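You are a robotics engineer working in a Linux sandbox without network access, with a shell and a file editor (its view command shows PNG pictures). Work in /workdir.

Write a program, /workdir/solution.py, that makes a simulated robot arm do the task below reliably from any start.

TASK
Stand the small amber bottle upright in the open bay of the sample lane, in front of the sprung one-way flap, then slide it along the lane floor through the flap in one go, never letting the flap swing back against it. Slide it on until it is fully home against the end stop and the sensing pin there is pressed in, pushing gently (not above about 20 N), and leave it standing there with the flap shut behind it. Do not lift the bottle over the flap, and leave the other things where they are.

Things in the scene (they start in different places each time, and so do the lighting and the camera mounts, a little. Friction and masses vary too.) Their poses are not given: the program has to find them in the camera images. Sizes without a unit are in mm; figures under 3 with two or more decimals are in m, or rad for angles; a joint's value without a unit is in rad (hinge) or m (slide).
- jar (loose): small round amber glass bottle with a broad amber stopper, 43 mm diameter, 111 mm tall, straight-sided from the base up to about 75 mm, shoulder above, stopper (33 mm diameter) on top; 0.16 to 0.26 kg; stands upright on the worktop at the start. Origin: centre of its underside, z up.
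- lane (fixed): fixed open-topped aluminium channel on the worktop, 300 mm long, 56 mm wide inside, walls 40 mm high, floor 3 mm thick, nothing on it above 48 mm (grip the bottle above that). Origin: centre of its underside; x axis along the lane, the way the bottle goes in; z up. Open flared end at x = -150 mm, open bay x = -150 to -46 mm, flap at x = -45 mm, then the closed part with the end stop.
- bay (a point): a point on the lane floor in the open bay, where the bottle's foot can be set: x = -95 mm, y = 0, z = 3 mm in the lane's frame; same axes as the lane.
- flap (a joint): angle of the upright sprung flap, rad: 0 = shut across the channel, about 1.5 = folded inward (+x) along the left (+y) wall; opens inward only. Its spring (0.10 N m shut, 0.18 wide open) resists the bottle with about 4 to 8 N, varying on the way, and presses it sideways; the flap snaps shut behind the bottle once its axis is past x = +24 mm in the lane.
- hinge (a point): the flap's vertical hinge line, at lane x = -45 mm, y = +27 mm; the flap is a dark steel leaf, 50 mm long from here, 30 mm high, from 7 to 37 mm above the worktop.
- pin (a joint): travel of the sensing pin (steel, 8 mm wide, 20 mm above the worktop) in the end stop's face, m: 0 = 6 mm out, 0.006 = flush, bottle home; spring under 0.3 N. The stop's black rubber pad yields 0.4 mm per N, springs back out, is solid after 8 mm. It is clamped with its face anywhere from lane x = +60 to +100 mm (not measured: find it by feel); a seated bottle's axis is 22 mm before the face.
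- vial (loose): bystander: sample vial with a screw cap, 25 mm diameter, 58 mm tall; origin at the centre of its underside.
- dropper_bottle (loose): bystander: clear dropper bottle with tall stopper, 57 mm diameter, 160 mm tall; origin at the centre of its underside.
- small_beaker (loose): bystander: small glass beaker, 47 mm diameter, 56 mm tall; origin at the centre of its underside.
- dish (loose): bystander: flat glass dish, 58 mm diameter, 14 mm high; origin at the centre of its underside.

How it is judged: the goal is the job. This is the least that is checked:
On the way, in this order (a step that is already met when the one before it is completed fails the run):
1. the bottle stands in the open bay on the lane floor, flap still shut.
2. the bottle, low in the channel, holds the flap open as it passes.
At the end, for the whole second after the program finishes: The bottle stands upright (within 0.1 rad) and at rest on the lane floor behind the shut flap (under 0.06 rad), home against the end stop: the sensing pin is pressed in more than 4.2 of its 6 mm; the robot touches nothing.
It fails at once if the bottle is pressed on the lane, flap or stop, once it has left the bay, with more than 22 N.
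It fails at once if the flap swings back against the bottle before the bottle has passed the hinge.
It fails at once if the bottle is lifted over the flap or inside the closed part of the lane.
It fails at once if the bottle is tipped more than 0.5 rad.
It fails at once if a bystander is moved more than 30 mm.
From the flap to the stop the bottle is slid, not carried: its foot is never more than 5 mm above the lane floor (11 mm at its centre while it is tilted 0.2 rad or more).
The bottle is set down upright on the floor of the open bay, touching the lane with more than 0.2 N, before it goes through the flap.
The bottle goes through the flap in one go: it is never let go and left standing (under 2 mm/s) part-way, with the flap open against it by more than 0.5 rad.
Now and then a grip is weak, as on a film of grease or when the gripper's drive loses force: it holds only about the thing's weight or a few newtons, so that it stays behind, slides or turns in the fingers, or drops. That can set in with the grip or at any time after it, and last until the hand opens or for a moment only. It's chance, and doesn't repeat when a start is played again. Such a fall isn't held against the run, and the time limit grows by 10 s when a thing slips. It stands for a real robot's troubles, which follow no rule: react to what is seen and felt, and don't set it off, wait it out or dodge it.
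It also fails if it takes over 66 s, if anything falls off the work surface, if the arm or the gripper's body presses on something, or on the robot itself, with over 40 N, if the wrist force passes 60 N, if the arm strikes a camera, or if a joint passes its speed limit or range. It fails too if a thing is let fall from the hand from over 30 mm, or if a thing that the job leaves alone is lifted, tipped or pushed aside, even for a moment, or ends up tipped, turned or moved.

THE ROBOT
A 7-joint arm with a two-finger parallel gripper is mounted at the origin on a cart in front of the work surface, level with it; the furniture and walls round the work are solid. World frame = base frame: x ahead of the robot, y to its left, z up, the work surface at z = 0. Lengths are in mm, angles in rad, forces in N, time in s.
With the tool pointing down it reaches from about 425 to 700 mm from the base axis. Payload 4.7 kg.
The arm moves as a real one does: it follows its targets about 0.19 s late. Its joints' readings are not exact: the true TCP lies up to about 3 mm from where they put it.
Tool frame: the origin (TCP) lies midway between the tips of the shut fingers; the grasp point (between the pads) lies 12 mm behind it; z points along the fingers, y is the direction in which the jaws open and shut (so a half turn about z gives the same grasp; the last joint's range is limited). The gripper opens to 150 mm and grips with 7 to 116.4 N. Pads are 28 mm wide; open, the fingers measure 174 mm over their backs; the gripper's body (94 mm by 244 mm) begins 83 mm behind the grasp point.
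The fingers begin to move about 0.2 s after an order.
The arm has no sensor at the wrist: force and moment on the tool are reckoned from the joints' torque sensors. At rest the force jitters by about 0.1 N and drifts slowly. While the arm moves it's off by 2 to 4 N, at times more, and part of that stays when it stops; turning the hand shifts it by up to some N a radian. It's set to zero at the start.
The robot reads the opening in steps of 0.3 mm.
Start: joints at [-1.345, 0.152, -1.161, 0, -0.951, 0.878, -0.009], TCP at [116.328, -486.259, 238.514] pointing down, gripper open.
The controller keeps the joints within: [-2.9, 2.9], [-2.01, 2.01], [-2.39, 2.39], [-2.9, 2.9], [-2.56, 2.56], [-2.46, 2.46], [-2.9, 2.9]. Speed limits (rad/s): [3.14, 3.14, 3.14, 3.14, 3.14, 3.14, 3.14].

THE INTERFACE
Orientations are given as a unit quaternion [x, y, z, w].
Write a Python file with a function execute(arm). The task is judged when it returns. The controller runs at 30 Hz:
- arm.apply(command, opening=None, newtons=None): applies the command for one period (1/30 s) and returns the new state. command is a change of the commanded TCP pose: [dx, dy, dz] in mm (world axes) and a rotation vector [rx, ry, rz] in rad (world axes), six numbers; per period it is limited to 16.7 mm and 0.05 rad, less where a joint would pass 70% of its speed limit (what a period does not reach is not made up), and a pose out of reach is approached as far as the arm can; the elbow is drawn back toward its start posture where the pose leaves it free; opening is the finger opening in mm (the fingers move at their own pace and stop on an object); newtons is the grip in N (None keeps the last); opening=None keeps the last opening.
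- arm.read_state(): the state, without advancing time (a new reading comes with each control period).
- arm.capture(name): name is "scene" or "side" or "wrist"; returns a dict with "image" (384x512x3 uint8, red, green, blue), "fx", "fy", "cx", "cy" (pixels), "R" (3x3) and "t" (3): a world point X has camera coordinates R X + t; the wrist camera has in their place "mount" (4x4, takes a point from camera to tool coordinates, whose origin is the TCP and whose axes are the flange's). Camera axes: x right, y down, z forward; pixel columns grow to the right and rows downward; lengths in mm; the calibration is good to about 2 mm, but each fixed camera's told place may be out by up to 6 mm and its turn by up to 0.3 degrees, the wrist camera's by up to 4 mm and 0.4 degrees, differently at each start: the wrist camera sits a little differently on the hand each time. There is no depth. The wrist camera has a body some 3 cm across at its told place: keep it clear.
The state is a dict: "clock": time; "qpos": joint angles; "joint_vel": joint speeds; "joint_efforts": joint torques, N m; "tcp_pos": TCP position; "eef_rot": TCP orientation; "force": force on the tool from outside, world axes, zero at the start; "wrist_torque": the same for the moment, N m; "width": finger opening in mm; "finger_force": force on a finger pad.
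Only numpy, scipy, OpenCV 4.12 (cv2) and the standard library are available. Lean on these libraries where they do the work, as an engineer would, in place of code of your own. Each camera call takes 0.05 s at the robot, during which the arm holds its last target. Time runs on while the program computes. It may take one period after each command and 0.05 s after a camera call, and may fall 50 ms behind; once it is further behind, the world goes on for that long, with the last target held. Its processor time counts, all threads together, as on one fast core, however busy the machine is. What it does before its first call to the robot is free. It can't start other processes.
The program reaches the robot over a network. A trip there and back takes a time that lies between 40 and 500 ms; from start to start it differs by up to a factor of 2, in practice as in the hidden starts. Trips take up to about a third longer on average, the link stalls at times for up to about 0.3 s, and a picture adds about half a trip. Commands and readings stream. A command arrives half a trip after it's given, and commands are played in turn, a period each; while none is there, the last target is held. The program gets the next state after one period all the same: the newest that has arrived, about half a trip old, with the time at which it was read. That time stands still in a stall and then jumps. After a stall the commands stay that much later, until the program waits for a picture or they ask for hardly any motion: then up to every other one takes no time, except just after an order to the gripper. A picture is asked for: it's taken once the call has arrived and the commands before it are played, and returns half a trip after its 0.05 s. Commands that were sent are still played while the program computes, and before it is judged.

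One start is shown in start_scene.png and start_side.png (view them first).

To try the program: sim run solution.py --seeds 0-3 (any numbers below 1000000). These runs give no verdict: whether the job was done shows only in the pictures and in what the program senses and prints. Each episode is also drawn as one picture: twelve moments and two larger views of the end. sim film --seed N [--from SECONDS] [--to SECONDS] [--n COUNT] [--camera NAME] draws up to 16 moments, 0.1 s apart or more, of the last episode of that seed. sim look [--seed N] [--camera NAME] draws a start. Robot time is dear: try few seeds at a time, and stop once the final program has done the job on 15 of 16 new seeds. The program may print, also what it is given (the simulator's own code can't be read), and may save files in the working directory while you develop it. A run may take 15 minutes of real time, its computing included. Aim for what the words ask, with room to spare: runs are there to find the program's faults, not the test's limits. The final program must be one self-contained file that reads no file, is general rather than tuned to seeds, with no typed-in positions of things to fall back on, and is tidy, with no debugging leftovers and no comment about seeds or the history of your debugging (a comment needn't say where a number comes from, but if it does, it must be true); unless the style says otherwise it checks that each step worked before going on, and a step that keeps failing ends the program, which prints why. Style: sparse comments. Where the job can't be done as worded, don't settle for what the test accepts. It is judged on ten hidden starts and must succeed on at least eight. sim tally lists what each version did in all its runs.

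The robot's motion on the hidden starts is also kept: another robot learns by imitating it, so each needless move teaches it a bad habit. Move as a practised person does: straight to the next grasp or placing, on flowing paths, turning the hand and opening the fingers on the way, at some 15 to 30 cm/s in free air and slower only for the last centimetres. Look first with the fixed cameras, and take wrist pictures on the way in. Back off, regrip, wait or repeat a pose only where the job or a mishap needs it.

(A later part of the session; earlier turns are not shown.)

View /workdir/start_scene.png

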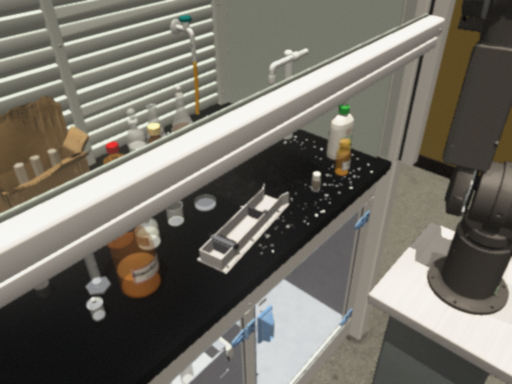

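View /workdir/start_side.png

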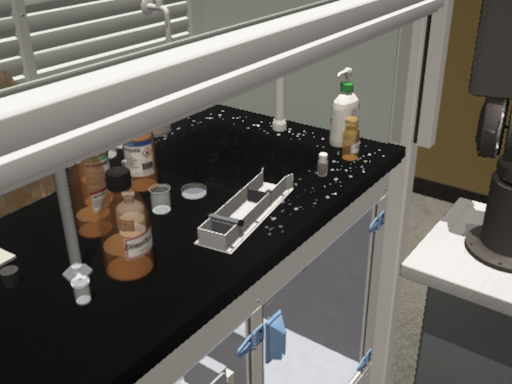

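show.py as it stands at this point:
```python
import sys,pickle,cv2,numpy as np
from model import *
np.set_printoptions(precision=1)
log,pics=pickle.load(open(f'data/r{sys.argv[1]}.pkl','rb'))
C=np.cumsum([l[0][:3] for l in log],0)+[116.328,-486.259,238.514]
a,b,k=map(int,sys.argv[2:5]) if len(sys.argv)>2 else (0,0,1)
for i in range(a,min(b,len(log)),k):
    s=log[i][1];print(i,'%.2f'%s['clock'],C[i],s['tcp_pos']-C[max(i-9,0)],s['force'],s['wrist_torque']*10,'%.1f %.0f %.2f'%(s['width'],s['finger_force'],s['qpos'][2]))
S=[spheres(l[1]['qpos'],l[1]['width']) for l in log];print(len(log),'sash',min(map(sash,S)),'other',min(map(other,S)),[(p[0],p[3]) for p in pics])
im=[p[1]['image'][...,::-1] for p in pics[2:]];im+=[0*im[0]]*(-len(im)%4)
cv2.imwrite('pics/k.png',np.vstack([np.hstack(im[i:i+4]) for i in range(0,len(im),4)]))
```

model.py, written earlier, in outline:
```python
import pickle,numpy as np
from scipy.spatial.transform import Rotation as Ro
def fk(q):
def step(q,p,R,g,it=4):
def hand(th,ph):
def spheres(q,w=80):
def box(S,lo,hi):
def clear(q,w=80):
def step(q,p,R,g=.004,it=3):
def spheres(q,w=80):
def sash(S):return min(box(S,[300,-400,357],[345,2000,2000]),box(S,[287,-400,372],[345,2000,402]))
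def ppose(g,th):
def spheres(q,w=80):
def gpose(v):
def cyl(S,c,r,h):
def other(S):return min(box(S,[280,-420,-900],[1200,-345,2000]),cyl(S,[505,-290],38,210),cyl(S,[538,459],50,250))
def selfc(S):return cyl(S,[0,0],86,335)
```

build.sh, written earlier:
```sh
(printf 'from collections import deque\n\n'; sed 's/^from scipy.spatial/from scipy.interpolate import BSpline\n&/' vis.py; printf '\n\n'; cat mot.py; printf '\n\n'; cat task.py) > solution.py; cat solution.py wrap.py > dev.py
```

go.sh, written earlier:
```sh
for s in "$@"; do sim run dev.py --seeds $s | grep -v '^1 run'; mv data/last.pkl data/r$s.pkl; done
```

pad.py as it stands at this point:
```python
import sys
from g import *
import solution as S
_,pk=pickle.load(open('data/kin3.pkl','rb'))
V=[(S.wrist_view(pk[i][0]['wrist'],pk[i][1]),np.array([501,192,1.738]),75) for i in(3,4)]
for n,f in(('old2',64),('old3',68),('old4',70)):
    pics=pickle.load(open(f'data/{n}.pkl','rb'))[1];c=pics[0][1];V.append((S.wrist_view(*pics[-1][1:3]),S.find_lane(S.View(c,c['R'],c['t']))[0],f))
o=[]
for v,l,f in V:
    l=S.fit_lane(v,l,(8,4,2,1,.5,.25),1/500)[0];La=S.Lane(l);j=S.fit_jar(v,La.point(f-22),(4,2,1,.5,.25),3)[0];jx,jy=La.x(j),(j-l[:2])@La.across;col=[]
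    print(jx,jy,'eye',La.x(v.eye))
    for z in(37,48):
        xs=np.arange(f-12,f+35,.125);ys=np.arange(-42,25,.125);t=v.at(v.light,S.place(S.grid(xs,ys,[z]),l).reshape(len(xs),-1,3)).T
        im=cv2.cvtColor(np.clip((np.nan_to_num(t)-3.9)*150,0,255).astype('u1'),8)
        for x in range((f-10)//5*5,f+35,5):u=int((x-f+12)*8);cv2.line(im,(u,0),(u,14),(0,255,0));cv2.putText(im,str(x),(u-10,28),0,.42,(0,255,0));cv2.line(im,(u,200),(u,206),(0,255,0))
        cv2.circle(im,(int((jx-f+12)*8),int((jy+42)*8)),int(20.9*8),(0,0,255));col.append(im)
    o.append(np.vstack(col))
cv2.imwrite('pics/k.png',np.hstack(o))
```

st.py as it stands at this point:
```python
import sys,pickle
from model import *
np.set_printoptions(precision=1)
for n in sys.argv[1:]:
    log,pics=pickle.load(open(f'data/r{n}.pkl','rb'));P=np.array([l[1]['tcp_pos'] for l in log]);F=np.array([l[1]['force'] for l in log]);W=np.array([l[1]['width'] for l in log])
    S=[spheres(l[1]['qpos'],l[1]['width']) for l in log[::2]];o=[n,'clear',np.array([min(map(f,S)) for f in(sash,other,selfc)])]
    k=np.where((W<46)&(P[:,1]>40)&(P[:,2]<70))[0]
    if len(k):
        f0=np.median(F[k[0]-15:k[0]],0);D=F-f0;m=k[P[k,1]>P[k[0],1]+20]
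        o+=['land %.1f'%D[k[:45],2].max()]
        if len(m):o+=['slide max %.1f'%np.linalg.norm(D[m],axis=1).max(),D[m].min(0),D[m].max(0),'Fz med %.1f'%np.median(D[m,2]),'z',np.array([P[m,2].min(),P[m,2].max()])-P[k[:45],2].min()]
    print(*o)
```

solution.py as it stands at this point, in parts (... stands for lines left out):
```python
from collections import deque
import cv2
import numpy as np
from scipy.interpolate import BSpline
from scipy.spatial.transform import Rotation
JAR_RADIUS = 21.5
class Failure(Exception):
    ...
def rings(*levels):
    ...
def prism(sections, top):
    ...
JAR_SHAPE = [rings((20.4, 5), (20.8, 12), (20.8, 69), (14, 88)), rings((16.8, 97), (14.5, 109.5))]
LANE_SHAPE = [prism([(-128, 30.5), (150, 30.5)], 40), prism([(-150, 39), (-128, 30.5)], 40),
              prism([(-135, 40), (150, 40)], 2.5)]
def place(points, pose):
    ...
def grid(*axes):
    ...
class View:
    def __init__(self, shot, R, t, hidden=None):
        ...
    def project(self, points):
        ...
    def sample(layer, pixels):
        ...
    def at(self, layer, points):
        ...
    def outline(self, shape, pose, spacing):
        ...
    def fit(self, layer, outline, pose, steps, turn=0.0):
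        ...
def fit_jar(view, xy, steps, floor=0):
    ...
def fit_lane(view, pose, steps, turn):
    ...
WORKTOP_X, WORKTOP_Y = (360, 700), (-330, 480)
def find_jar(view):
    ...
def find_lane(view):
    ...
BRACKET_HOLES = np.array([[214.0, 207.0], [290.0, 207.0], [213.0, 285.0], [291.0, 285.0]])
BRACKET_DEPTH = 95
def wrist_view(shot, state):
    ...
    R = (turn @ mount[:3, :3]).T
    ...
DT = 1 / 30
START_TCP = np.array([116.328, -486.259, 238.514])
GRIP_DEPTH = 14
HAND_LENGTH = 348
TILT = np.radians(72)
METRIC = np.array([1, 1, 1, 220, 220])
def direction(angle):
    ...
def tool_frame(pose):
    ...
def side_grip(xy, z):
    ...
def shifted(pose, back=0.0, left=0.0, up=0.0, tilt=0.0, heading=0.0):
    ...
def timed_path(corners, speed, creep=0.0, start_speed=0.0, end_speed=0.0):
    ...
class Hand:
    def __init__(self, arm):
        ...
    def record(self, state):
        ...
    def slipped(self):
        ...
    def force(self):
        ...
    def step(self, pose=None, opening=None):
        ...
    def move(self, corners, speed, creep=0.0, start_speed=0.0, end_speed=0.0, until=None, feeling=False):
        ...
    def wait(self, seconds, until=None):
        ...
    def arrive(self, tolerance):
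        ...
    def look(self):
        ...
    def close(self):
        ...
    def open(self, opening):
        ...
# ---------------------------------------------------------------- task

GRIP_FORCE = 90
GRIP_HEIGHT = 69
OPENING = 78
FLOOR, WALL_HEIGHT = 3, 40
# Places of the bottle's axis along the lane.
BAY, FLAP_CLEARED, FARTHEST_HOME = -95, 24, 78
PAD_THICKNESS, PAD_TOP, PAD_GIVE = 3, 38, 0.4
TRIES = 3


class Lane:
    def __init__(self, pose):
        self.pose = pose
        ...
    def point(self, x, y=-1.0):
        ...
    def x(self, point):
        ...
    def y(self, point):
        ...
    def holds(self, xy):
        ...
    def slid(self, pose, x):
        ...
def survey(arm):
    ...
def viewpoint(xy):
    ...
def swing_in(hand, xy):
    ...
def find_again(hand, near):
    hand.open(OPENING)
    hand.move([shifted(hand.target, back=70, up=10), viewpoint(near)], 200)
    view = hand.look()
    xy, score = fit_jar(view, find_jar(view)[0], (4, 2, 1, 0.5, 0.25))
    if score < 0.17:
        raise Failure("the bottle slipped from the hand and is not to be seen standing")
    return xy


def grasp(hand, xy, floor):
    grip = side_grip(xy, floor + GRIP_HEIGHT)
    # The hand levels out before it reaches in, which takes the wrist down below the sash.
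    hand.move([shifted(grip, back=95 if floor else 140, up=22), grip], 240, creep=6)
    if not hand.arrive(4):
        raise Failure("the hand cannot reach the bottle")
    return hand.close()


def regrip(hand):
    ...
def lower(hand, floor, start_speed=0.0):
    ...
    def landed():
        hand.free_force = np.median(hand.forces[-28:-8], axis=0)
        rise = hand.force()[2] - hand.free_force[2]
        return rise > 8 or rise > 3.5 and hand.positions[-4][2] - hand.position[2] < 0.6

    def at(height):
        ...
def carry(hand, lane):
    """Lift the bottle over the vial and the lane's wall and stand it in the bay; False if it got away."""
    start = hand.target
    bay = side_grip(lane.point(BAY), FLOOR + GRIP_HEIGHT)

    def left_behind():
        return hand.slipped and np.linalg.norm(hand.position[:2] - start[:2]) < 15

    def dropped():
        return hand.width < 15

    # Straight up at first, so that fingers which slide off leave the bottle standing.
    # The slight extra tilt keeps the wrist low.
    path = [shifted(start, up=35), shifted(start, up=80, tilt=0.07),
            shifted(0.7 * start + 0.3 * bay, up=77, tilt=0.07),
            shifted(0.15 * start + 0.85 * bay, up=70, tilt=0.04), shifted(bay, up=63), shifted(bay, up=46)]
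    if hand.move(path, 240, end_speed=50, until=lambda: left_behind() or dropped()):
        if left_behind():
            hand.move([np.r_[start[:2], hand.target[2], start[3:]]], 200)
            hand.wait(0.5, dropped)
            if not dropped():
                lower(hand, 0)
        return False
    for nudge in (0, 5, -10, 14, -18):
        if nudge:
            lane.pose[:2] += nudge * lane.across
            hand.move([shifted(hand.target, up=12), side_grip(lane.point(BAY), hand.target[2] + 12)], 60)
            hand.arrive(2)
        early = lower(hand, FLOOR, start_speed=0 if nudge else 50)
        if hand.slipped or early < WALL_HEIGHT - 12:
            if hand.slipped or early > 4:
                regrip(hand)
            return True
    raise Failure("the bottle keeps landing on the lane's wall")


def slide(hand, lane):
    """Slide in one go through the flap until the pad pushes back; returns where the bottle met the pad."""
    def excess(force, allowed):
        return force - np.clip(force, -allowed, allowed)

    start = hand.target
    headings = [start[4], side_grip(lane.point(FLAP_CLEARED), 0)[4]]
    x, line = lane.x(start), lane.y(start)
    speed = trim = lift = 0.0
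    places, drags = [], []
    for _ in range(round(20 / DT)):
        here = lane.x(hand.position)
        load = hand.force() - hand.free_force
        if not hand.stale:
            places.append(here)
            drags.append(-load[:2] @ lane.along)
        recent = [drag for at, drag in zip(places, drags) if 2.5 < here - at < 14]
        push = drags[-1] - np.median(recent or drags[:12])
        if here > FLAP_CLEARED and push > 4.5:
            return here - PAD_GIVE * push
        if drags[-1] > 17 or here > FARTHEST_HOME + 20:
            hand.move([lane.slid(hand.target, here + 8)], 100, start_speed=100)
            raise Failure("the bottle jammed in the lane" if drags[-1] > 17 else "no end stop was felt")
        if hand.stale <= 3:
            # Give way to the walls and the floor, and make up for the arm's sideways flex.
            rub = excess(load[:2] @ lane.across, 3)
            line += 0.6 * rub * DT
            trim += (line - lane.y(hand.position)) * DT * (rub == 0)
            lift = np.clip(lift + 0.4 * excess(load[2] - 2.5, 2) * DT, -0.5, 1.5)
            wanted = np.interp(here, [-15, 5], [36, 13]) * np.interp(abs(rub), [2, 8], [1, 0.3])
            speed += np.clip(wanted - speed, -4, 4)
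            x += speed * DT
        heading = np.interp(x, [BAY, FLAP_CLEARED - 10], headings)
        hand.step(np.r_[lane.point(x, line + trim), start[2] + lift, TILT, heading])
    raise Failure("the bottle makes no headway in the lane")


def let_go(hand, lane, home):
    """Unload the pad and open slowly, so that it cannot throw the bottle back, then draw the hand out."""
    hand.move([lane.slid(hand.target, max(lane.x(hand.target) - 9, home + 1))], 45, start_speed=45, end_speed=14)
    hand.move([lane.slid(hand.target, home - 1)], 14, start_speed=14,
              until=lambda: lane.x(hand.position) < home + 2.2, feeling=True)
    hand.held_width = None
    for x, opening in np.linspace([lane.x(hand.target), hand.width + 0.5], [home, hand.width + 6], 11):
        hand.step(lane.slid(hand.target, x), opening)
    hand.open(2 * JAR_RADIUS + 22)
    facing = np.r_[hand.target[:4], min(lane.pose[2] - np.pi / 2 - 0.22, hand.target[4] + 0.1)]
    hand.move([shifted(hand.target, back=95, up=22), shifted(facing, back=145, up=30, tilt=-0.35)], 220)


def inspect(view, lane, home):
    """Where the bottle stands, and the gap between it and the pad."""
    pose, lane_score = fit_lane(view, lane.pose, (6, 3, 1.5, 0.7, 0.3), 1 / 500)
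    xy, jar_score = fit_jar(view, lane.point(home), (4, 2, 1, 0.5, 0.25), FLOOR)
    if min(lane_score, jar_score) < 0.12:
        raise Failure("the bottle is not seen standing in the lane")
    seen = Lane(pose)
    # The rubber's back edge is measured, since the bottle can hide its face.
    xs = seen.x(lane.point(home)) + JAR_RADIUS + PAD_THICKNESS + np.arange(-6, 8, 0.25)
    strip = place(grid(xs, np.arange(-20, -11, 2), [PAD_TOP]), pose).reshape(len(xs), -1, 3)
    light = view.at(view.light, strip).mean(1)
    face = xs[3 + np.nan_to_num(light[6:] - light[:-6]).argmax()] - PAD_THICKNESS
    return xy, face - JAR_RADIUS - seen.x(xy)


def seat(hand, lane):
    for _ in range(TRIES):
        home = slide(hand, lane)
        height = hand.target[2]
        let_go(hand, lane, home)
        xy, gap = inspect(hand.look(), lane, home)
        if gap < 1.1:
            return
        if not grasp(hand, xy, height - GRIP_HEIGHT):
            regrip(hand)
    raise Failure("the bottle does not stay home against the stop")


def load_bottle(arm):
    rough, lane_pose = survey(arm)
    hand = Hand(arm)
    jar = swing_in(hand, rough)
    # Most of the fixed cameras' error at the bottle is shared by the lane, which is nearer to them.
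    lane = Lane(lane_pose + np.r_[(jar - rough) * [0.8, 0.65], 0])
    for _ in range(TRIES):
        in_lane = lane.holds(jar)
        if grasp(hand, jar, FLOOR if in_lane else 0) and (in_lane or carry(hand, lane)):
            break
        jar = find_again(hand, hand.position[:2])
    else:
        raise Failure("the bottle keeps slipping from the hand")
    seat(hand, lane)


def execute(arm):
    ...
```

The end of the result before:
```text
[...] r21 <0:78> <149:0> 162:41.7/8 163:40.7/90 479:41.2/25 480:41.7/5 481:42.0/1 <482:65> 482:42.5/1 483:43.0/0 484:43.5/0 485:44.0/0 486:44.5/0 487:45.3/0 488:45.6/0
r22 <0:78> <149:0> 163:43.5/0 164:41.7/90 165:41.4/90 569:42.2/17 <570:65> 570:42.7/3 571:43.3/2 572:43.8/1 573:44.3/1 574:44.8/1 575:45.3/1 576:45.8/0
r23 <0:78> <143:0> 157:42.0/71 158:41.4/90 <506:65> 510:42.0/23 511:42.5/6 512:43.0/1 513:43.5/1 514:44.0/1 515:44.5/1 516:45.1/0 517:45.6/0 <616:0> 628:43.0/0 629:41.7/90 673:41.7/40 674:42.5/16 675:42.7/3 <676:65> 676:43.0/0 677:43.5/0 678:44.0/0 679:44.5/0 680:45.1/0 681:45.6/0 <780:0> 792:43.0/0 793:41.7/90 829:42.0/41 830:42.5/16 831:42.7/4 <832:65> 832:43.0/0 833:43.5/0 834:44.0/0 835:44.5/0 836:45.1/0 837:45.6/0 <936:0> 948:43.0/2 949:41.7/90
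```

```bash
cd /workdir; python3 - <<'E'
s=open('pad.py').read()
s=s.replace("for n,f in(('old2',64),('old3',68),('old4',70)):","V=[]\nfor n,f in zip(sys.argv[1::2],map(int,sys.argv[2::2])):").replace("pics[-1]","pics[3]")
open('pad.py','w').write(s)
E
python3 pad.py r20 98 r23 68 r22 93 r9 96 r1 76; python3 show.py 23 440 520 4;python3 show.py 20 960 1030 5;python3 show.py 20 660 730 4 | cut -c1-130; python3 pad.py r20 98 r23 68 r22 93 r9 96 r1 76 >/dev/null
```

View /workdir/pics/k.png

```text
78.34912726127851 -2.5753098458139556 eye 131.92809183130814
48.43139601629222 -0.36690173593799646 eye 98.25103453400195
74.93921965174594 2.3234091736195066 eye 151.3465926500373
76.9063533779015 2.267737756118161 eye 140.8954440933358
55.866539228561486 -4.875052426515145 eye 128.88830925791856
440 15.25 [482.8 250.4  66.9] [-0.4 -0.3  0.5] [-3.7  1.7  4.2] [ -1.   12.  -13.7] 41.4 90 -2.21
444 15.38 [483.  252.2  66.9] [-0.4 -1.5  0.5] [-4.6  1.2  5.3] [ -2.4  12.5 -15.7] 41.4 90 -2.20
448 15.52 [483.3 253.9  66.9] [-0.3 -1.4  0.5] [-4.3  2.3  5.8] [ -3.3  12.6 -15.9] 41.4 90 -2.20
452 15.65 [483.5 255.6  66.9] [-0.2 -1.4  0.5] [-4.7  3.   5.2] [ -2.5  11.6 -16.8] 41.4 90 -2.19
456 15.78 [483.7 257.3  66.9] [-0.2 -2.1  0.5] [-5.7  1.1  4.8] [ -2.   11.3 -18.1] 41.4 90 -2.19
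460 15.92 [483.9 259.   66.9] [-0.2 -2.1  0.5] [-5.9  0.8  5.1] [ -2.5  11.5 -18.5] 41.4 90 -2.19
464 16.05 [484.1 260.8  66.9] [-0.2 -2.1  0.5] [-4.4  0.8  4.1] [ -1.2  10.9 -16.8] 41.4 90 -2.18
468 16.18 [484.3 262.5  66.9] [-0.1 -2.5  0.5] [-4.6  0.   4.5] [ -2.5  11.8 -17.4] 41.4 90 -2.18
472 16.32 [484.5 264.2  66.9] [-0.2 -3.4  0.5] [-5.6 -1.6  4.3] [ -3.   12.5 -20.1] 41.4 90 -2.17
476 16.45 [484.7 265.9  66.9] [-0.2 -4.3  0.5] [-6.2 -2.4  4.8] [ -4.6  13.3 -22.8] 41.4 90 -2.17
480 16.58 [484.9 267.6  66.9] [-0.3 -5.2  0.5] [-7.4 -3.6  4.3] [ -5.   14.  -25.5] 41.4 90 -2.17
484 16.72 [484.1 262.   66.9] [-0.3 -6.2  0.5] [-8.3 -4.6  4.1] [ -5.4  14.5 -29. ] 41.4 90 -2.16
488 16.85 [483.5 258.3  66.9] [-0.3 -7.2  0.6] [-8.8 -5.6  4.6] [ -7.1  15.5 -31.3] 41.4 90 -2.16
492 16.98 [483.3 256.5  66.9] [ 0.4 -2.8  0.6] [-9.5 -5.9  4.7] [ -7.9  15.6 -32.7] 41.4 90 -2.16
496 17.12 [483.2 255.9  66.9] [1.1 1.8 0.5] [-9.  -4.7  6.3] [ -8.2  13.4 -31.1] 41.4 90 -2.16
500 17.25 [483.2 256.3  66.9] [0.8 2.6 0.5] [-4.3  1.1  6.9] [ -2.9   6.6 -17.9] 41.4 90 -2.16
504 17.38 [483.3 256.6  66.9] [0.5 2.9 0.4] [-1.3  3.8  6.5] [  0.3   3.  -10.6] 41.4 90 -2.17
508 17.52 [483.3 256.7  66.9] [0.3 2.1 0.5] [-0.7  4.6  7.3] [  0.1   1.7 -10.3] 41.4 90 -2.17
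512 17.65 [483.3 256.7  66.9] [-0.   1.8 -0.5] [-3.4  3.2  3.8] [  2.1  12.6 -13.5] 43.0 1 -2.17
516 17.78 [483.3 256.7  66.9] [-0.6  1.9 -2.2] [-4.3  4.1  3.8] [  1.3  16.4 -11.1] 45.1 0 -2.18
952 sash 16.056976137158017 other 43.80740767965187 [('scene', 0), ('side', 0), ('wrist', 91), ('wrist', 569), ('wrist', 733), ('wrist', 889)]
960 32.94 [434.4 286.2  84. ] [10.7 -8.8  0.6] [-4.5 -4.4 -5.2] [-7.7 19.6  1.5] 65.0 0 -2.19
965 33.11 [461.7 277.7  78.5] [10.6 -4.5  0.5] [-4.8 -5.  -5.4] [-7.6 20.   2.1] 65.0 0 -2.33
970 33.27 [484.9 273.1  73.5] [1.9 0.8 5.7] [-4.7 -5.6 -4.1] [-8.2 19.   1.5] 65.0 0 -2.37
975 33.44 [501.3 271.   69.9] [-6.9  7.5  9.6] [-4.7 -7.3 -3.5] [-7.3 18.2  1.5] 65.0 0 -2.38
980 33.61 [510.3 270.2  67.8] [-10.8  10.8  12.3] [-2.7 -7.9 -2.3] [-8.3 17.1 -0.7] 65.0 0 -2.38
985 33.77 [513.9 269.9  67. ] [-14.   11.8  12.2] [-3.9 -8.6 -3.5] [-7.1 18.2  0.8] 65.0 0 -2.38
990 33.94 [513.9 269.9  67. ] [-16.9  13.8  11.5] [-3.6 -9.2 -3.5] [-7.3 18.3 -0.2] 65.0 0 -2.38
995 34.11 [513.9 269.9  67. ] [-18.2  14.9  11.4] [ -3.7 -10.1  -3.8] [-9.  17.8 -2. ] 65.0 0 -2.39
1000 34.27 [513.9 269.9  67. ] [-18.3  15.3  11.1] [-4.  -9.7 -3.9] [-9.5 17.4 -1.6] 65.0 0 -2.39
1005 34.44 [513.9 269.9  67. ] [-18.3  15.4  10.8] [-4.  -9.4 -4. ] [-9.8 17.3 -1.8] 65.0 0 -2.39
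1010 34.60 [513.9 269.9  67. ] [-18.3  15.5  10.8] [-3.7 -9.5 -4. ] [-9.9 17.3 -1.8] 65.0 0 -2.39
1015 34.77 [513.9 269.9  67. ] [-18.3  15.5  10.8] [-3.9 -9.5 -4. ] [-9.9 17.2 -1.9] 65.0 0 -2.39
1020 34.94 [513.9 269.9  67. ] [-18.3  15.5  10.8] [-3.8 -9.8 -4.1] [-9.9 17.2 -2. ] 65.0 0 -2.39
1021 sash 23.160588740425453 other 39.113760741420734 [('scene', 0), ('side', 0), ('wrist', 97), ('wrist', 613), ('wrist', 778), ('wrist', 941)]
660 22.65 [513.  271.4  66.5] [ 3.8 -2.2  3.3] [-3.2 -4.5 -3.7] [-4.5 19.6  0.7] 65.0 0 -2.32
664 22.78 [513.  271.4  66.5] [ 0.7 -0.8  2.1] [-2.6 -5.8 -3.6] [-4.4 19.6 -0.4] 65.0 0 -2.32
668 22.91 [513.  271.4  66.5] [ 0.2 -0.4  0.9] [-2.4 -6.1 -4. ] [-5.1 20.3 -1.4] 65.0 0 -2.32
672 23.05 [513.  271.4  66.5] [ 0.1 -0.2  0.3] [-2.2 -6.  -4.1] [-5.1 20.1 -1.3] 56.2 0 -2.32
676 23.18 [513.  271.4  66.5] [ 0.1 -0.5  0.3] [-2.2 -6.7 -3.2] [-6.2 18.1 -3.6] 41.2 90 -2.32
680 23.32 [512.9 270.1  66.5] [ 0.1 -0.5  0.3] [-2.1 -6.6 -3.2] [-5.8 18.1 -3.3] 41.2 90 -2.32
684 23.45 [513.2 271.8  66.5] [ 0.2 -0.7  0.2] [-4.2 -5.9  2.3] [-6.8  6.4 -1.3] 41.2 90 -2.30
688 23.58 [513.5 273.5  66.6] [0.5 1.  0.2] [-5.1 -7.5  3.4] [-7.   5.7 -3.7] 41.2 90 -2.28
692 23.72 [513.8 275.2  66.7] [ 0.4 -0.3  0.2] [-6.2 -8.3  2.9] [-8.9  6.9 -6.1] 41.2 90 -2.27
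696 23.85 [514.1 276.9  66.9] [ 0.4 -1.8  0.2] [-8.1 -9.9  3.2] [-11.4   8.6 -10.2] 41.2 90 -2.26
700 23.98 [514.  276.8  67. ] [ 0.6 -3.3  0.1] [ -9.7 -10.6   2.9] [-12.8  10.  -12.6] 41.2 90 -2.26
704 24.12 [512.8 271.1  67. ] [ 0.9 -4.8 -0. ] [ -9.8 -11.1   2.3] [-12.8  10.8 -12.6] 41.2 90 -2.25
708 24.25 [512.3 268.5  67. ] [ 0.6 -6.5 -0.2] [ -9.2 -10.5   2.3] [-12.7  10.6 -12.1] 41.2 90 -2.25
712 24.38 [512.2 268.1  67. ] [ 0.8 -2.  -0.3] [-2.7 -5.4  1.3] [-6.4  5.8  0.6] 41.2 90 -2.26
716 24.52 [512.2 268.2  67. ] [ 0.7  1.  -0.3] [-0.5 -2.8  0.4] [-4.8  4.9  4.8] 41.2 90 -2.26
720 24.65 [512.2 268.3  67. ] [ 0.3  1.5 -1.3] [-2.6 -5.  -2.2] [-5.5 18.   0. ] 42.5 0 -2.27
724 24.77 [512.2 268.3  67. ] [-0.4  1.5 -3.3] [-3.  -4.6 -5.5] [-4.2 21.4  0.7] 44.5 0 -2.27
728 24.92 [512.2 268.3  67. ] [-0.4  1.6 -2.3] [-3.6 -5.7 -5.5] [-5.2 21.3  0.3] 47.1 0 -2.27
1021 sash 23.160588740425453 other 39.113760741420734 [('scene', 0), ('side', 0), ('wrist', 97), ('wrist', 613), ('wrist', 778), (
```

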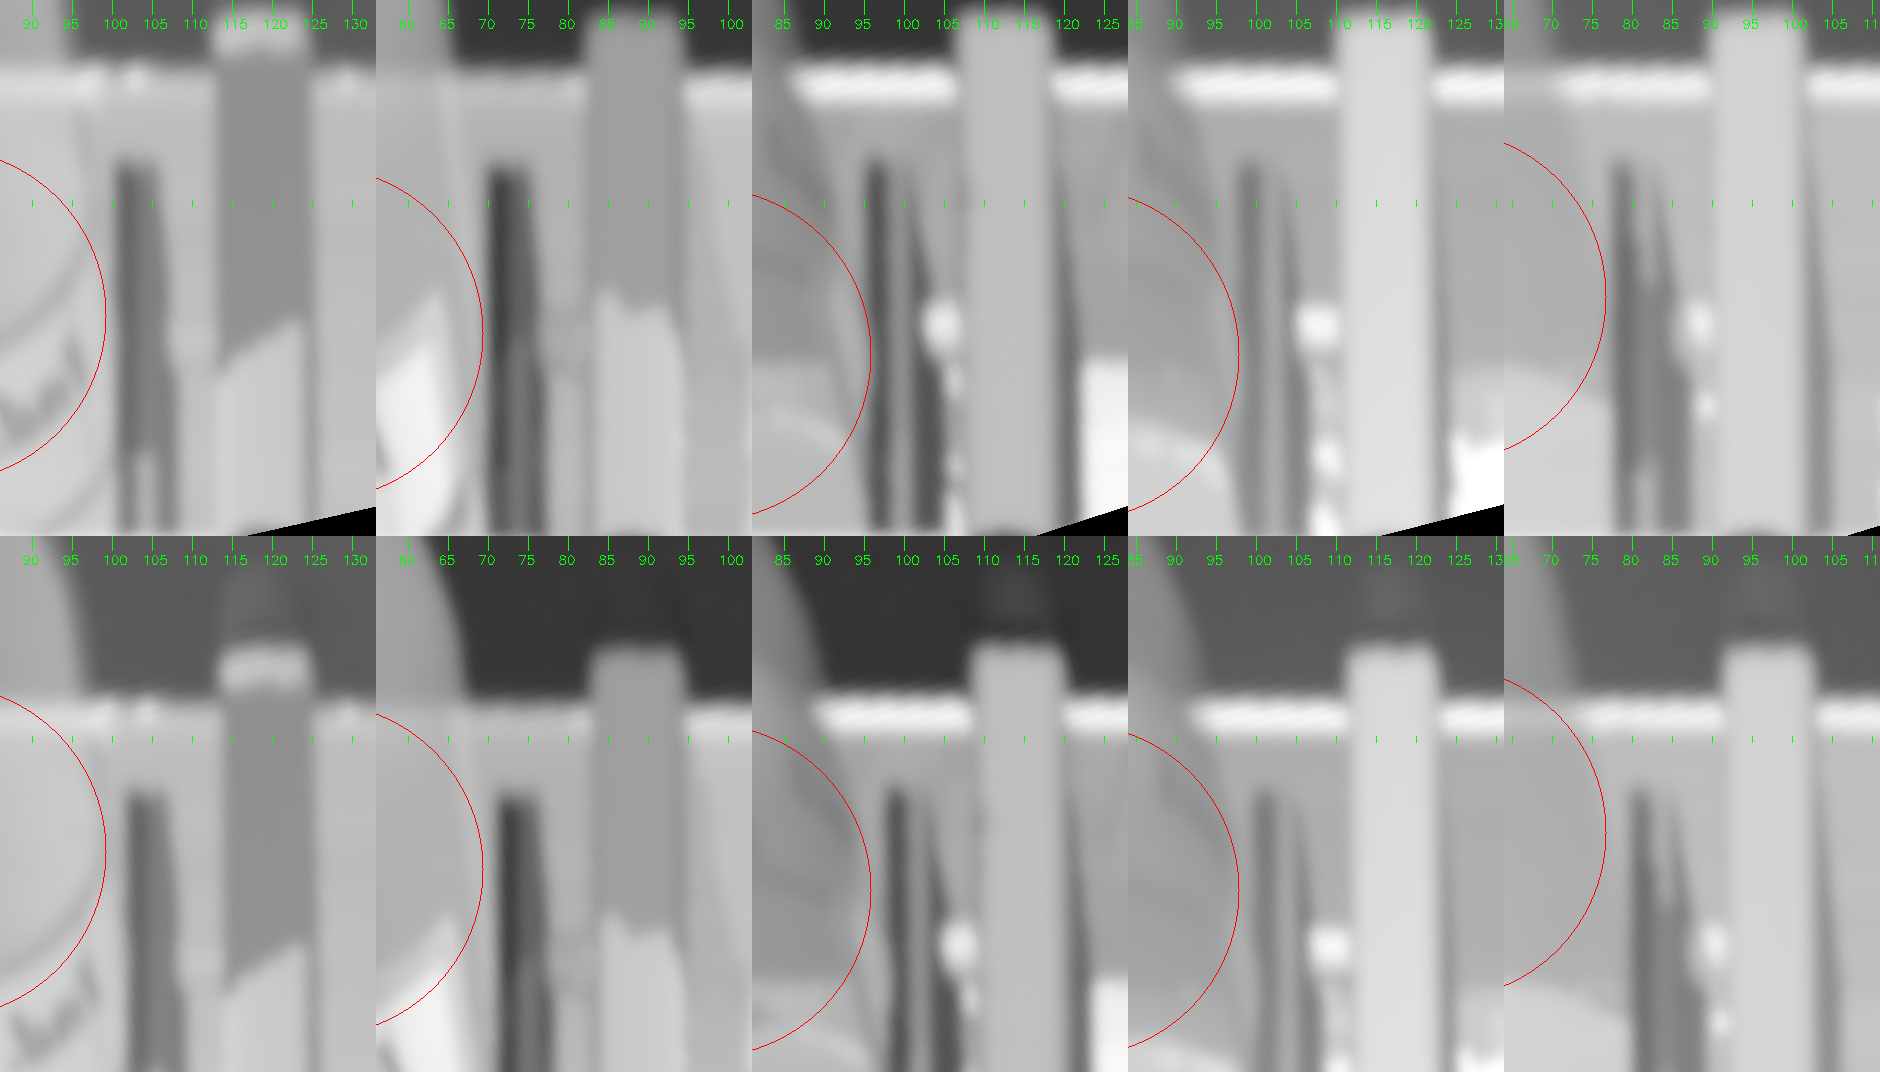

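```bash
cd /workdir; python3 - <<'E'
s=open('task.py').read()
a=s.index("    # The rubber's back edge");b=s.index('    print("gap')
s=s[:a]+'''    xs = seen.x(lane.point(home)) + JAR_RADIUS + np.arange(-9, 9, 0.25)
    strip = place(grid(xs, np.arange(-21, -16), [PAD_TOP]), pose).reshape(len(xs), -1, 3)
    light = np.nan_to_num(view.at(view.light, strip).mean(1), nan=9)
    rubber = 16 + light[16:-3].argmin()
    face = xs[max(range(rubber - 13, rubber), key=lambda i: light[i - 3] - light[i + 3])]
'''+s[b:]
s=s.replace("PAD_THICKNESS, PAD_TOP, PAD_GIVE = 3, 38, 0.4","PAD_TOP, PAD_GIVE = 39, 0.4")
s=s.replace("return xy, face - JAR_RADIUS - seen.x(xy)","return face - JAR_RADIUS - seen.x(xy)").replace('def inspect(view, lane, home):\n    """Where the bottle stands, and the gap between it and the pad."""\n','def gap_to_pad(view, lane, home):\n')
a=s.index("    facing = np.r_");b=s.index("\n\ndef gap_to_pad");s=s[:a]+s[b:]
s=s.replace(", then draw the hand out","")
a=s.index("def seat");b=s.index("def load_bottle")
s=s[:a]+'''def seat(hand, lane):
    for attempt in range(TRIES):
        home = slide(hand, lane)
        let_go(hand, lane, home)
        print("home %.1f" % home, hand.slipped)  #dev
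        seated = hand.target
        clear = shifted(seated, back=95, up=22)
        turn = min(lane.pose[2] - np.pi / 2 - 0.22 - seated[4], 0.1)
        hand.move([clear, shifted(shifted(seated, heading=turn), back=145, up=30, tilt=-0.35)], 220)
        gap = gap_to_pad(hand.look(), lane, home)
        if gap < 1.3:
            return
        if attempt < TRIES - 1:
            hand.move([clear, lane.slid(seated, home - gap)], 200, creep=6)
            regrip(hand)
    raise Failure("the bottle does not stay home against the stop")


'''+s[b:]
s=s.replace("- 9, home + 1))]","- 9, home + 1.5))]").replace("home - 1)], 14","home)], 14").replace("home + 2.2","home + 2.8").replace("[home, hand.width + 6]","[home + 1, hand.width + 6]")
s=s.replace("push = drags[-1] - np.median(recent or drags[:12])","push = drags[-1] - (np.median(recent) if recent else drags[0] + 2)")
s=s.replace("back=95 if floor else 140","back=140")
s=s.replace('''        raise Failure("the hand cannot reach the bottle")
    return hand.close()''','''        raise Failure("the hand cannot reach the bottle")
    if hand.close():
        return True
    hand.open(2 * JAR_RADIUS + 16)
    return hand.close()''')
open('task.py','w').write(s)
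E
sh build.sh; cat > gp.py <<'E'
import sys,pickle,numpy as np,full as S
np.set_printoptions(precision=1)
for n,home in[(1,59.7),(9,77),(20,76),(21,43),(22,72),(23,49),(2,41),(5,40),(7,70),(11,41)]:
    pics=pickle.load(open(f'data/r{n}.pkl','rb'))[1]
    class A:capture=staticmethod(lambda k:pics[k=='side'][1])
    r,l=S.survey(A);j=S.fit_jar(S.wrist_view(*pics[2][1:3]),r,(8,4,2,1,.5,.25))[0]
    for p in pics[3:]:print(n,end=' ');S.gap_to_pad(S.wrist_view(*p[1:3]),S.Lane(l+np.r_[(j-r)*[.8,.65],0]),home)
E
python3 gp.py
cat > inj.py <<'E'
_ap=_Log.apply
def ap(s,c,opening=None,newtons=None):
    if opening==0 and not hasattr(s,'fake'): s.fake=True;opening=52
    elif opening: 
        if getattr(s,'fake',0): s.fake=False;print('reopened',len(s.log))
    st=dict(_ap(s,c,opening,newtons))
    if getattr(s,'fake',0) and st['width']<53:
        z=st['tcp_pos'][2]-65;st['finger_force']=90;st['width']=42 if z<24 else 32 if z<58 else 0
    return st
_Log.apply=ap
_c=carry
def carry(h,l):
    if not h.arm.fake: l.pose[:2]-=8.5*l.across
    return _c(h,l)
_l=lower
def lower(*a,**k):
    e=_l(*a,**k);print('early',e);return e
E
cat full.py wrap.py inj.py > dev.py; sh go.sh 10; python3 st.py 10;python3 show.py 10 160 330 6 | cut -c1-120
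```

```text
1 gap 0.44 face 77.9 felt-seen 4.0 jar y -4.7 lane err [0.7 0.1] 0.33 0.29 0.11
9 gap -0.29 face 98.2 felt-seen 1.8 jar y 3.1 lane err [ 1.4 -0.9] 0.31 0.28 0.08
20 gap 0.70 face 100.8 felt-seen -1.0 jar y -2.5 lane err [ 2.3 -1.1] 0.37 0.41 0.15
20 gap 0.20 face 100.2 felt-seen -0.5 jar y -2.7 lane err [ 2.2 -0.8] 0.38 0.43 0.16
20 gap 1.73 face 99.6 felt-seen -0.8 jar y -3.0 lane err [ 1.4 -0.5] 0.35 0.42 0.15
21 gap 0.07 face 66.0 felt-seen 1.2 jar y 0.2 lane err [ 2.7 -0.5] 0.36 0.38 0.09
22 gap -0.58 face 95.6 felt-seen 1.5 jar y 2.3 lane err [3.5 2.8] 0.50 0.30 0.16
23 gap 0.15 face 70.2 felt-seen 0.0 jar y -0.3 lane err [-0.3 -0.5] 0.36 0.39 0.16
23 gap -0.02 face 69.4 felt-seen 1.5 jar y -0.8 lane err [0.4 0.2] 0.34 0.39 0.17
23 gap -0.59 face 69.5 felt-seen 0.2 jar y -0.4 lane err [-0.7 -0.7] 0.36 0.39 0.17
2 gap -0.70 face 63.5 felt-seen 2.8 jar y -2.5 lane err [ 3.7 -1.9] 0.42 0.40 0.17
5 gap -0.17 face 63.4 felt-seen 2.2 jar y -1.1 lane err [ 4.2 -0.9] 0.46 0.35 0.21
7 gap -0.31 face 94.1 felt-seen 0.2 jar y -0.9 lane err [2.8 2. ] 0.45 0.34 0.19
11 gap -0.75 face 67.4 felt-seen 1.8 jar y -2.9 lane err [ 6.6 -1. ] 0.37 0.43 0.17
seed 10: ran (29.58 s, 0.12 s of it while the program computed)
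  peaks (forces smoothed over 0.04 s; joint_speed as a share of its limit): {'wrist_N': 22.98, 'joint_speed': 0.51}
  printed:
    jar [ 428.  -159.5] [ 427.   -172.25] [466.047 204.553   1.656]
    reopened 191
    early 34.56820351679889
    early -1.7993631027662502
    down 69.90063689723375 False
    home 73.5 False
    gap -0.47 face 95.7 felt-seen 2.8 jar y -3.8 lane err [ 3.593 -3.596] 0.43 0.35 0.17
    The bottle is home against the stop.
seed 10 drawn, picture: /workdir/pics/film_36_10.png
10 clear [-6.  47.8 41.7] land 8.4 slide max 19.2 [ -9.1 -17.3  -4.3] [10.1  0.1  0.6] Fz med -2.2 z [-0.3  0.3]
160 5.83 [ 433.3 -184.    65.3] [0.1 0.1 0. ] [-1.  -2.3  3. ] [16.6  5.6 -0.2] 52.1 0 -2.34
166 6.03 [ 433.3 -184.    81. ] [0.  0.1 0. ] [-0.5 -2.3  2.5] [16.6  6.4 -0.8] 52.1 0 -2.34
172 6.23 [ 433.3 -184.1  120.3] [ 1.5 -0.2  8. ] [-1.  -1.6  1. ] [13.7  7.8  0. ] 52.1 0 -2.34
178 6.43 [ 436.4 -168.2  142. ] [ 2.4  1.  12.4] [ 0.2 -3.   1.9] [14.5  8.3 -1.2] 52.1 0 -2.34
184 6.63 [ 434.2 -179.7  141.4] [ 2.6  5.9 -4.6] [-2.  -0.3  4.4] [18.   8.6 -3.5] 52.1 0 -2.34
190 6.83 [ 433.3 -184.   141.2] [-1.  -3.  -0.6] [ 0.7 -2.5  1.8] [15.9  8.9 -2.1] 52.1 0 -2.33
196 7.03 [ 430.8 -179.5  141.8] [-0.5  0.   0.2] [ 0.8 -3.1  2.4] [16.6  8.8 -2.7] 52.1 0 -2.33
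202 7.23 [ 417.1 -156.8  142.5] [-4.7 -1.3 -0.2] [ 0.2 -6.4  4.2] [15.8  9.6 -7. ] 72.5 0 -2.32
208 7.43 [ 396.7 -128.5  137.4] [-6.2  7.3 -1.7] [ 0.7 -5.   3.1] [20.7  7.1 -3.7] 78.0 0 -2.32
214 7.63 [ 377.2 -105.1  128.2] [-4.4  7.3 -0.4] [ 0.3 -3.9  2.5] [17.9  8.4 -3.5] 78.0 0 -2.32
220 7.83 [358.4 -85.2 116.8] [-3.4  7.7 -0.1] [ 1.1 -3.9  2.2] [16.9 10.2 -4.1] 78.0 0 -2.33
226 8.03 [342.6 -69.8 105.8] [-2.9  8.8 -0.4] [ 0.7 -4.   3.1] [16.7  9.7 -4.4] 78.0 0 -2.34
232 8.23 [334.7 -62.6 100.1] [-1.4  6.2  0.7] [-0.  -3.2  3.5] [14.8  8.3 -3.1] 78.0 0 -2.35
238 8.43 [333.7 -61.7  99.3] [0.9 4.3 2.4] [ 1.6 -3.3  4.8] [15.4  9.  -4.3] 78.0 0 -2.35
244 8.63 [333.7 -61.7  99.3] [1.2 1.9 1.5] [-0.1 -3.3  4.9] [15.   6.2 -3. ] 78.0 0 -2.36
250 8.97 [337.2 -61.6  97.9] [0.1 0.2 0.1] [-0.4 -3.2  4.6] [14.2  5.3 -1.9] 78.0 0 -2.36
256 9.18 [349.5 -66.   93.2] [-0.7 -1.3 -2.8] [-1.4 -5.   3.4] [15.2  6.3 -3.7] 78.0 0 -2.36
262 9.38 [370.7 -85.3  85.5] [ 0.9 -7.9 -5.3] [-0.6 -3.4  0.8] [12.6 11.6 -3.8] 78.0 0 -2.36
268 9.57 [ 394.2 -117.3   77.2] [  3.5 -11.2  -4.4] [-0.3 -1.2  1.6] [14.2  8.8 -1.1] 78.0 0 -2.33
274 9.78 [ 412.2 -146.6   71.1] [  2.9 -12.   -3.9] [-0.2 -2.6  3.8] [18.6  5.8 -1.2] 78.0 0 -2.31
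280 9.97 [ 423.7 -167.1   67.2] [-0.9 -8.9 -0.9] [ 1.  -2.2  4.4] [16.7  7.  -2.1] 78.0 0 -2.30
286 10.18 [ 429.5 -177.8   65.3] [-2.1 -9.5 -0. ] [ 0.9 -5.   1.7] [16.   7.6 -2.5] 78.0 0 -2.31
292 10.38 [ 431.3 -181.    64.7] [-1.4 -4.5  0.1] [-0.3 -1.6  2.9] [15.2  5.9  0.4] 78.0 0 -2.31
298 10.57 [ 431.3 -181.    64.7] [-1.  -0.4  0.2] [-0.8 -1.9  1.8] [14.7  6.5  0.3] 78.0 0 -2.32
304 10.78 [ 431.3 -181.    64.7] [-0.2  0.1  0. ] [-1.  -2.1  2.6] [16.1  6.1 -0.4] 69.2 0 -2.32
310 10.97 [ 431.3 -181.    64.7] [0.2 0.4 0.1] [-0.8 -2.5  3.6] [17.8  4.3  0.5] 41.7 90 -2.32
316 11.18 [ 431.3 -181.    72.8] [0.3 0.4 0.1] [-0.2 -2.3  3.5] [16.9  3.7  2. ] 42.0 56 -2.32
322 11.38 [ 431.3 -181.1  103.8] [1.8 1.6 2.1] [-0.9 -1.7 -3.3] [22.2 10.4  0.5] 42.0 54 -2.32
328 11.57 [ 434.8 -166.1  141.5] [ 1.6 -0.4 11.4] [ 1.9 -3.2 -0.9] [21.2 13.2 -4. ] 42.0 54 -2.32
824 sash -6.00855403935401 other 46.97146088511118 [('scene', 0), ('side', 0), ('wrist', 92), ('wrist', 245), ('wrist',
```

```bash
cd /workdir; python3 show.py 10 360 780 8 | cut -c1-125; python3 - <<'E'
import pickle
from model import *
log,_=pickle.load(open('data/r10.pkl','rb'))
print([(i,round(sash(spheres(log[i][1]['qpos'])))) for i in range(170,280,6)])
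E
```

```text
360 12.64 [486.5  64.3 136.3] [ 0.9  6.3 -2.5] [ 1.1 -5.9 -0.5] [19.6 17.7 -3.3] 42.0 54 -2.26
368 12.91 [494.6 101.5 123.6] [ 1.8  8.3 -0.8] [ 3.1 -4.7  1.5] [19.2 20.7 -4.1] 42.0 54 -2.23
376 13.17 [495.1 104.  107.1] [-0.9  2.1 -4.5] [ 2.2 -3.8  2.3] [17.9 20.5 -2.8] 42.0 54 -2.21
384 13.44 [495.1 104.   94. ] [-0.3  2.4 -3. ] [ 1.8 -3.3  0.4] [13.7 20.6 -2.8] 42.0 54 -2.21
392 13.71 [495.1 104.  102.3] [1.9 0.9 6.6] [-7.4  3.4 21.7] [  1.7 -10.6   2. ] 41.7 90 -2.21
400 13.97 [490.9 103.6 113.8] [2.4 2.1 0.7] [ 2.7 -3.4  1.1] [18.3 21.5 -2.1] 41.7 90 -2.21
408 14.24 [490.  103.5 113.9] [ 0.5 -2.  -3.3] [ 2.3 -2.9 -0.4] [12.  21.8 -3.8] 41.7 90 -2.21
416 14.51 [490.  103.5 111. ] [ 0.4 -0.5 -0.5] [ 1.1 -2.8 -0.8] [12.1 19.9 -2. ] 41.7 90 -2.21
424 14.78 [490.  103.5  97.7] [-0.2 -0.2 -1.7] [ 0.6 -1.8 -0.2] [11.3 19.6 -1.8] 41.7 90 -2.21
432 15.04 [490.  103.5  84.4] [-0.8  1.5 -2.6] [-0.4 -3.6  0.7] [11.9 20.8 -4.8] 41.7 90 -2.21
440 15.31 [490.  103.5  71.2] [-0.8  2.3 -1.2] [-5.6 -4.3  5.9] [ 10.4  20.6 -13. ] 41.7 90 -2.21
448 15.57 [490.  103.5  68.1] [-1.4  4.   0.5] [-6.4 -6.   4.8] [ 11.8  20.  -13.9] 41.7 90 -2.21
456 15.84 [490.  103.5  66. ] [-1.4  4.1  1.5] [-7.7 -5.3  5.2] [  9.4  20.4 -15.7] 41.7 90 -2.21
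464 16.11 [490.  103.5  63.8] [-1.4  4.   1.6] [-8.9 -5.6  6.3] [  9.9  19.2 -15.8] 41.7 90 -2.21
472 16.38 [490.  103.5  61.7] [-1.4  3.9  1.9] [-9.9 -5.1  7.1] [  8.2  18.9 -17. ] 41.7 90 -2.21
480 16.64 [489.9 103.9  65.6] [-1.2  3.8  4. ] [-17.2  -1.8  13.4] [  3.8  13.6 -18.8] 41.7 90 -2.21
488 16.91 [488.9 110.8  65.8] [-1.3  3.8  0.4] [-8.1 -3.2  6.3] [ 13.2  20.8 -11.2] 41.7 90 -2.21
496 17.18 [488.6 120.2  65.5] [-0.5 -1.9  0.2] [-5.3 -6.7  2.3] [ 14.   24.2 -13.2] 41.7 90 -2.22
504 17.44 [488.1 130.1  65.1] [-0.5 -5.9  0.3] [-5.1 -9.9  0.9] [  9.9  26.6 -20.3] 41.7 90 -2.22
512 17.71 [487.7 140.   65.1] [-0.5 -7.3  0.8] [ -7.  -10.8   1.7] [  7.5  26.2 -23.4] 41.7 90 -2.23
520 17.98 [487.3 149.9  65.1] [-0.7 -8.6  0.8] [ -9.1 -13.    2.8] [  7.3  27.4 -28.1] 41.7 90 -2.24
528 18.24 [486.9 159.8  65.1] [ -0.9 -11.2   0.8] [ -8.2 -15.6   0.6] [  1.1  29.3 -34.7] 41.7 90 -2.24
536 18.51 [486.5 169.7  65.1] [ -1.  -13.4   0.8] [-10.  -17.8   1.8] [ -1.6  31.5 -41.2] 41.7 90 -2.25
544 18.77 [485.7 179.5  65.1] [ -1.1 -15.9   0.9] [-12.9 -21.8   1.9] [ -3.9  31.  -46.6] 41.7 90 -2.26
552 19.04 [484.5 187.3  65.1] [ -1.  -17.2   0.9] [-14.7 -22.    3.3] [ -4.7  30.6 -48.7] 41.7 90 -2.26
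560 19.31 [483.4 195.   65.1] [ -0.6 -16.8   0.8] [-12.9 -19.9   4. ] [ -5.4  31.2 -47.3] 41.7 90 -2.27
568 19.57 [482.3 204.4  65.1] [ -0.1 -15.5   0.8] [-12.6 -20.7   2.9] [ -5.2  30.8 -45.5] 41.7 90 -2.27
576 19.84 [481.2 213.2  65.1] [  0.2 -14.7   0.8] [-15.3 -19.6   4.5] [ -4.4  28.1 -41.9] 41.7 90 -2.27
584 20.11 [480.1 218.7  65.1] [  0.5 -14.5   0.8] [-12.6 -17.4   4.1] [ -5.6  29.6 -41. ] 41.7 90 -2.28
592 20.38 [479.3 223.7  65.1] [  0.7 -13.7   0.6] [ -5.  -13.9   3.9] [  1.5  24.6 -26.2] 41.7 90 -2.28
600 20.64 [478.7 227.2  65.1] [  1.2 -11.4   0.7] [ -9.9 -14.4   4.7] [  1.2  26.7 -28.7] 41.7 90 -2.27
608 20.91 [478.2 230.7  65.1] [  1.5 -10.    0.8] [-12.1 -15.4   3.7] [  0.1  30.6 -32.5] 41.7 90 -2.26
616 21.17 [477.8 234.1  65.1] [ 1.7 -8.6  0.8] [-10.3 -13.5   4.2] [  1.1  29.7 -28. ] 41.7 90 -2.25
624 21.44 [477.  237.5  65.1] [ 1.7 -8.   0.8] [ -9.  -13.1   2.7] [  1.7  29.2 -26.3] 41.7 90 -2.24
632 21.71 [476.3 240.9  65.1] [ 1.8 -6.8  0.8] [ -7.1 -11.7   3.4] [  4.   27.6 -21.3] 41.7 90 -2.23
640 21.98 [475.7 244.4  65.1] [ 2.  -5.5  0.7] [ -4.8 -10.7   2.7] [  5.9  26.2 -16.5] 41.7 90 -2.22
648 22.24 [475.6 247.8  65.1] [ 2.2 -4.8  0.7] [ -3.2 -10.    2.4] [  7.2  26.4 -15.2] 41.7 90 -2.21
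656 22.51 [475.5 251.3  65.1] [ 2.2 -5.4  0.7] [ -4.6 -10.2   2.9] [  5.8  27.5 -18.1] 41.7 90 -2.20
664 22.77 [475.2 254.8  65.1] [ 2.1 -6.3  0.7] [ -6.3 -11.1   2.5] [  3.9  27.8 -20.4] 41.7 90 -2.19
672 23.04 [474.7 258.2  65.1] [ 2.  -6.4  0.7] [ -7.2 -10.5   3. ] [  3.7  26.5 -19. ] 41.7 90 -2.18
680 23.31 [474.1 261.6  65.1] [ 2.1 -5.8  0.7] [ -5.6 -10.1   1.8] [  3.6  26.  -17.2] 41.7 90 -2.17
688 23.57 [473.7 265.1  65.1] [ 2.2 -5.3  0.7] [-4.1 -9.6  2.6] [  5.8  26.1 -15.4] 41.7 90 -2.16
696 23.83 [473.7 268.5  65.1] [ 2.4 -5.2  0.7] [-3.4 -9.   1.4] [  4.3  27.  -16.3] 41.7 90 -2.15
704 24.11 [473.5 272.   65.1] [ 2.3 -6.   0.7] [ -5.4 -10.3   2.4] [  4.1  28.1 -19.6] 41.7 90 -2.15
712 24.38 [473.2 275.4  65.1] [ 2.2 -6.6  0.7] [ -6.1 -11.3   2.9] [  4.2  28.8 -21.6] 41.7 90 -2.14
720 24.63 [472.8 278.9  65.1] [ 2.2 -6.7  0.7] [ -6.3 -10.6   3.3] [  4.   28.6 -21. ] 41.7 90 -2.13
728 24.91 [472.4 282.3  65.1] [ 2.3 -6.5  0.7] [ -6.3 -10.1   3.6] [  4.3  28.  -20.1] 41.7 90 -2.12
736 25.18 [472.  285.8  65.1] [ 2.4 -7.7  0.7] [ -4.8 -11.8   2.5] [  2.2  29.4 -23.5] 41.7 90 -2.11
744 25.44 [471.8 289.2  65.1] [ 2.6 -9.6  0.8] [ -4.7 -14.3   1.5] [ -0.9  30.  -27.5] 41.7 90 -2.11
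752 25.71 [472.1 285.2  65.1] [  2.7 -11.8   0.9] [ -5.4 -16.4   1. ] [ -4.2  31.1 -32.5] 41.7 90 -2.10
760 25.98 [472.6 279.8  65.1] [ 2.2 -9.8  0.8] [ -0.3 -11.5   2.4] [ -0.9  22.7 -19.6] 41.7 90 -2.10
768 26.24 [472.9 275.7  65.1] [ 1.4 -4.6  1. ] [ 2.6 -5.5  2.6] [ 5.9 19.  -7.5] 43.5 1 -2.11
776 26.50 [472.9 275.7  65.1] [0.5 0.6 0.3] [ 3.5 -3.9  2.4] [ 7.9 20.6 -3.7] 50.0 0 -2.12
824 sash -6.00855403935401 other 46.97146088511118 [('scene', 0), ('side', 0), ('wrist', 92), ('wrist', 245), ('wrist', 824)]
[(170, 71), (176, 60), (182, 46), (188, 31), (194, 16), (200, 13), (206, 8), (212, -6), (218, -3), (224, 2), (230, 17), (236, 27), (242, 31), (248, 31), (254, 30), (260, 24), (266, 36), (272, 53), (278, 83)]
```

```bash
cd /workdir; python3 - <<'E'
s=open('task.py').read()
s=s.replace('''        hand.free_force = np.median(hand.forces[-28:-8], axis=0)
        rise = hand.force()[2] - hand.free_force[2]
''','''        rise = hand.force()[2] - np.median(hand.forces[-28:-8], axis=0)[2]
''')
s=s.replace("    for nudge in (0, 5, -10, 14, -18):\n","    arrival = len(hand.forces)\n    for nudge in (0, 8, -16):\n")
s=s.replace('''            if hand.slipped or early > 4:
''','''            hand.free_force = np.median(hand.forces[arrival - 2:arrival + 13], axis=0)
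            if hand.slipped or early > 4 or nudge:
''')
s=s.replace("    hand.move([shifted(hand.target, back=70, up=10), viewpoint(near)], 200)","    low = side_grip(near, GRIP_HEIGHT + 30)\n    hand.move([shifted(hand.target, back=70, up=5), shifted(low, back=135), viewpoint(near)], 200)")
s=s.replace('''    def excess(force, allowed):
        return force - np.clip(force, -allowed, allowed)
''','''    def excess(force, low, high):
        return force - np.clip(force, low, high)
''').replace("rub = excess(load[:2] @ lane.across, 3)","rub = excess(load[:2] @ lane.across, -7 if FLAP_MET < here < FLAP_CLEARED else -3, 2.5)").replace("excess(load[2] - 2.5, 2)","excess(load[2], 0.5, 4)").replace("0.6 * rub","0.8 * rub").replace("[2, 8], [1, 0.3]","[1.5, 6], [1, 0.3]")
s=s.replace("Give way to the walls and the floor, and","Give way to the walls and the floor but not to the flap, and")
s=s.replace("BAY, FLAP_CLEARED, FARTHEST_HOME = -95, 24, 78","BAY, FLAP_MET, FLAP_CLEARED, FARTHEST_HOME = -95, -67, 24, 78")
open('task.py','w').write(s)
E
sh build.sh; cat >> inj.py <<'E'
_g=gap_to_pad;_n=[0]
def gap_to_pad(*a):
    _n[0]+=1;g=_g(*a);return 2 if _n[0]==1 else g
E
cat full.py wrap.py inj.py > dev.py; sh go.sh 10; python3 st.py 10; sh build.sh; sh go.sh 20 23 | grep -v -e drawn -e printed; python3 st.py 20 23
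```

```text
seed 10: ran (35.61 s, 0.12 s of it while the program computed)
  peaks (forces smoothed over 0.04 s; joint_speed as a share of its limit): {'wrist_N': 23.57, 'joint_speed': 0.51}
  printed:
    jar [ 428.  -159.5] [ 427.   -172.25] [466.047 204.553   1.656]
    reopened 191
    early 36.0719014969344
    early -0.20543310605445697
    down 72.0 False
    home 73.2 False
    gap -0.48 face 95.6 felt-seen 2.5 jar y -3.4 lane err [ 3.421 -0.815] 0.42 0.36 0.19
    home 71.5 False
    gap -0.52 face 96.0 felt-seen 0.8 jar y -3.8 lane err [ 3.754 -1.703] 0.44 0.36 0.19
    The bottle is home against the stop.
seed 10 drawn, picture: /workdir/pics/film_37_10.png
10 clear [11.2 47.4 41.5] land 7.1 slide max 10.7 [-4.4 -9.9  0. ] [4.8 0.9 7.4] Fz med 4.2 z [-1.2  1.3]
seed 20: ran (22.44 s, 0.07 s of it while the program computed)
  peaks (forces smoothed over 0.04 s; joint_speed as a share of its limit): {'wrist_N': 10.6, 'joint_speed': 0.51}
    jar [430.5 -84. ] [421.5 -79. ] [484.438 197.542   1.367]
    down 70.36649359283562 False
    home 76.1 False
    gap 0.60 face 100.6 felt-seen -0.8 jar y -1.7 lane err [ 2.314 -1.109] 0.37 0.41 0.14
    The bottle is home against the stop.
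seed 23: ran (21.0 s, 0.06 s of it while the program computed)
  peaks (forces smoothed over 0.04 s; joint_speed as a share of its limit): {'wrist_N': 12.34, 'joint_speed': 0.52}
    jar [ 439. -183.] [ 438.25 -193.25] [461.968 211.594   1.421]
    down 71.66516632763361 False
    home 48.0 False
    gap 0.25 face 70.0 felt-seen -1.0 jar y 1.7 lane err [-0.586 -0.986] 0.36 0.39 0.17
    The bottle is home against the stop.
20 clear [23.3 38.7 36. ] land 9.8 slide max 12.0 [ -6.4 -11.2  -3.2] [3.6 0.1 5.9] Fz med 1.8 z [-0.3  1.6]
23 clear [16.2 44.7 56.7] land 11.2 slide max 11.4 [ -5.8 -11.4  -2.2] [3.6 0.7 5.7] Fz med 1.4 z [-2.1  2.4]
```

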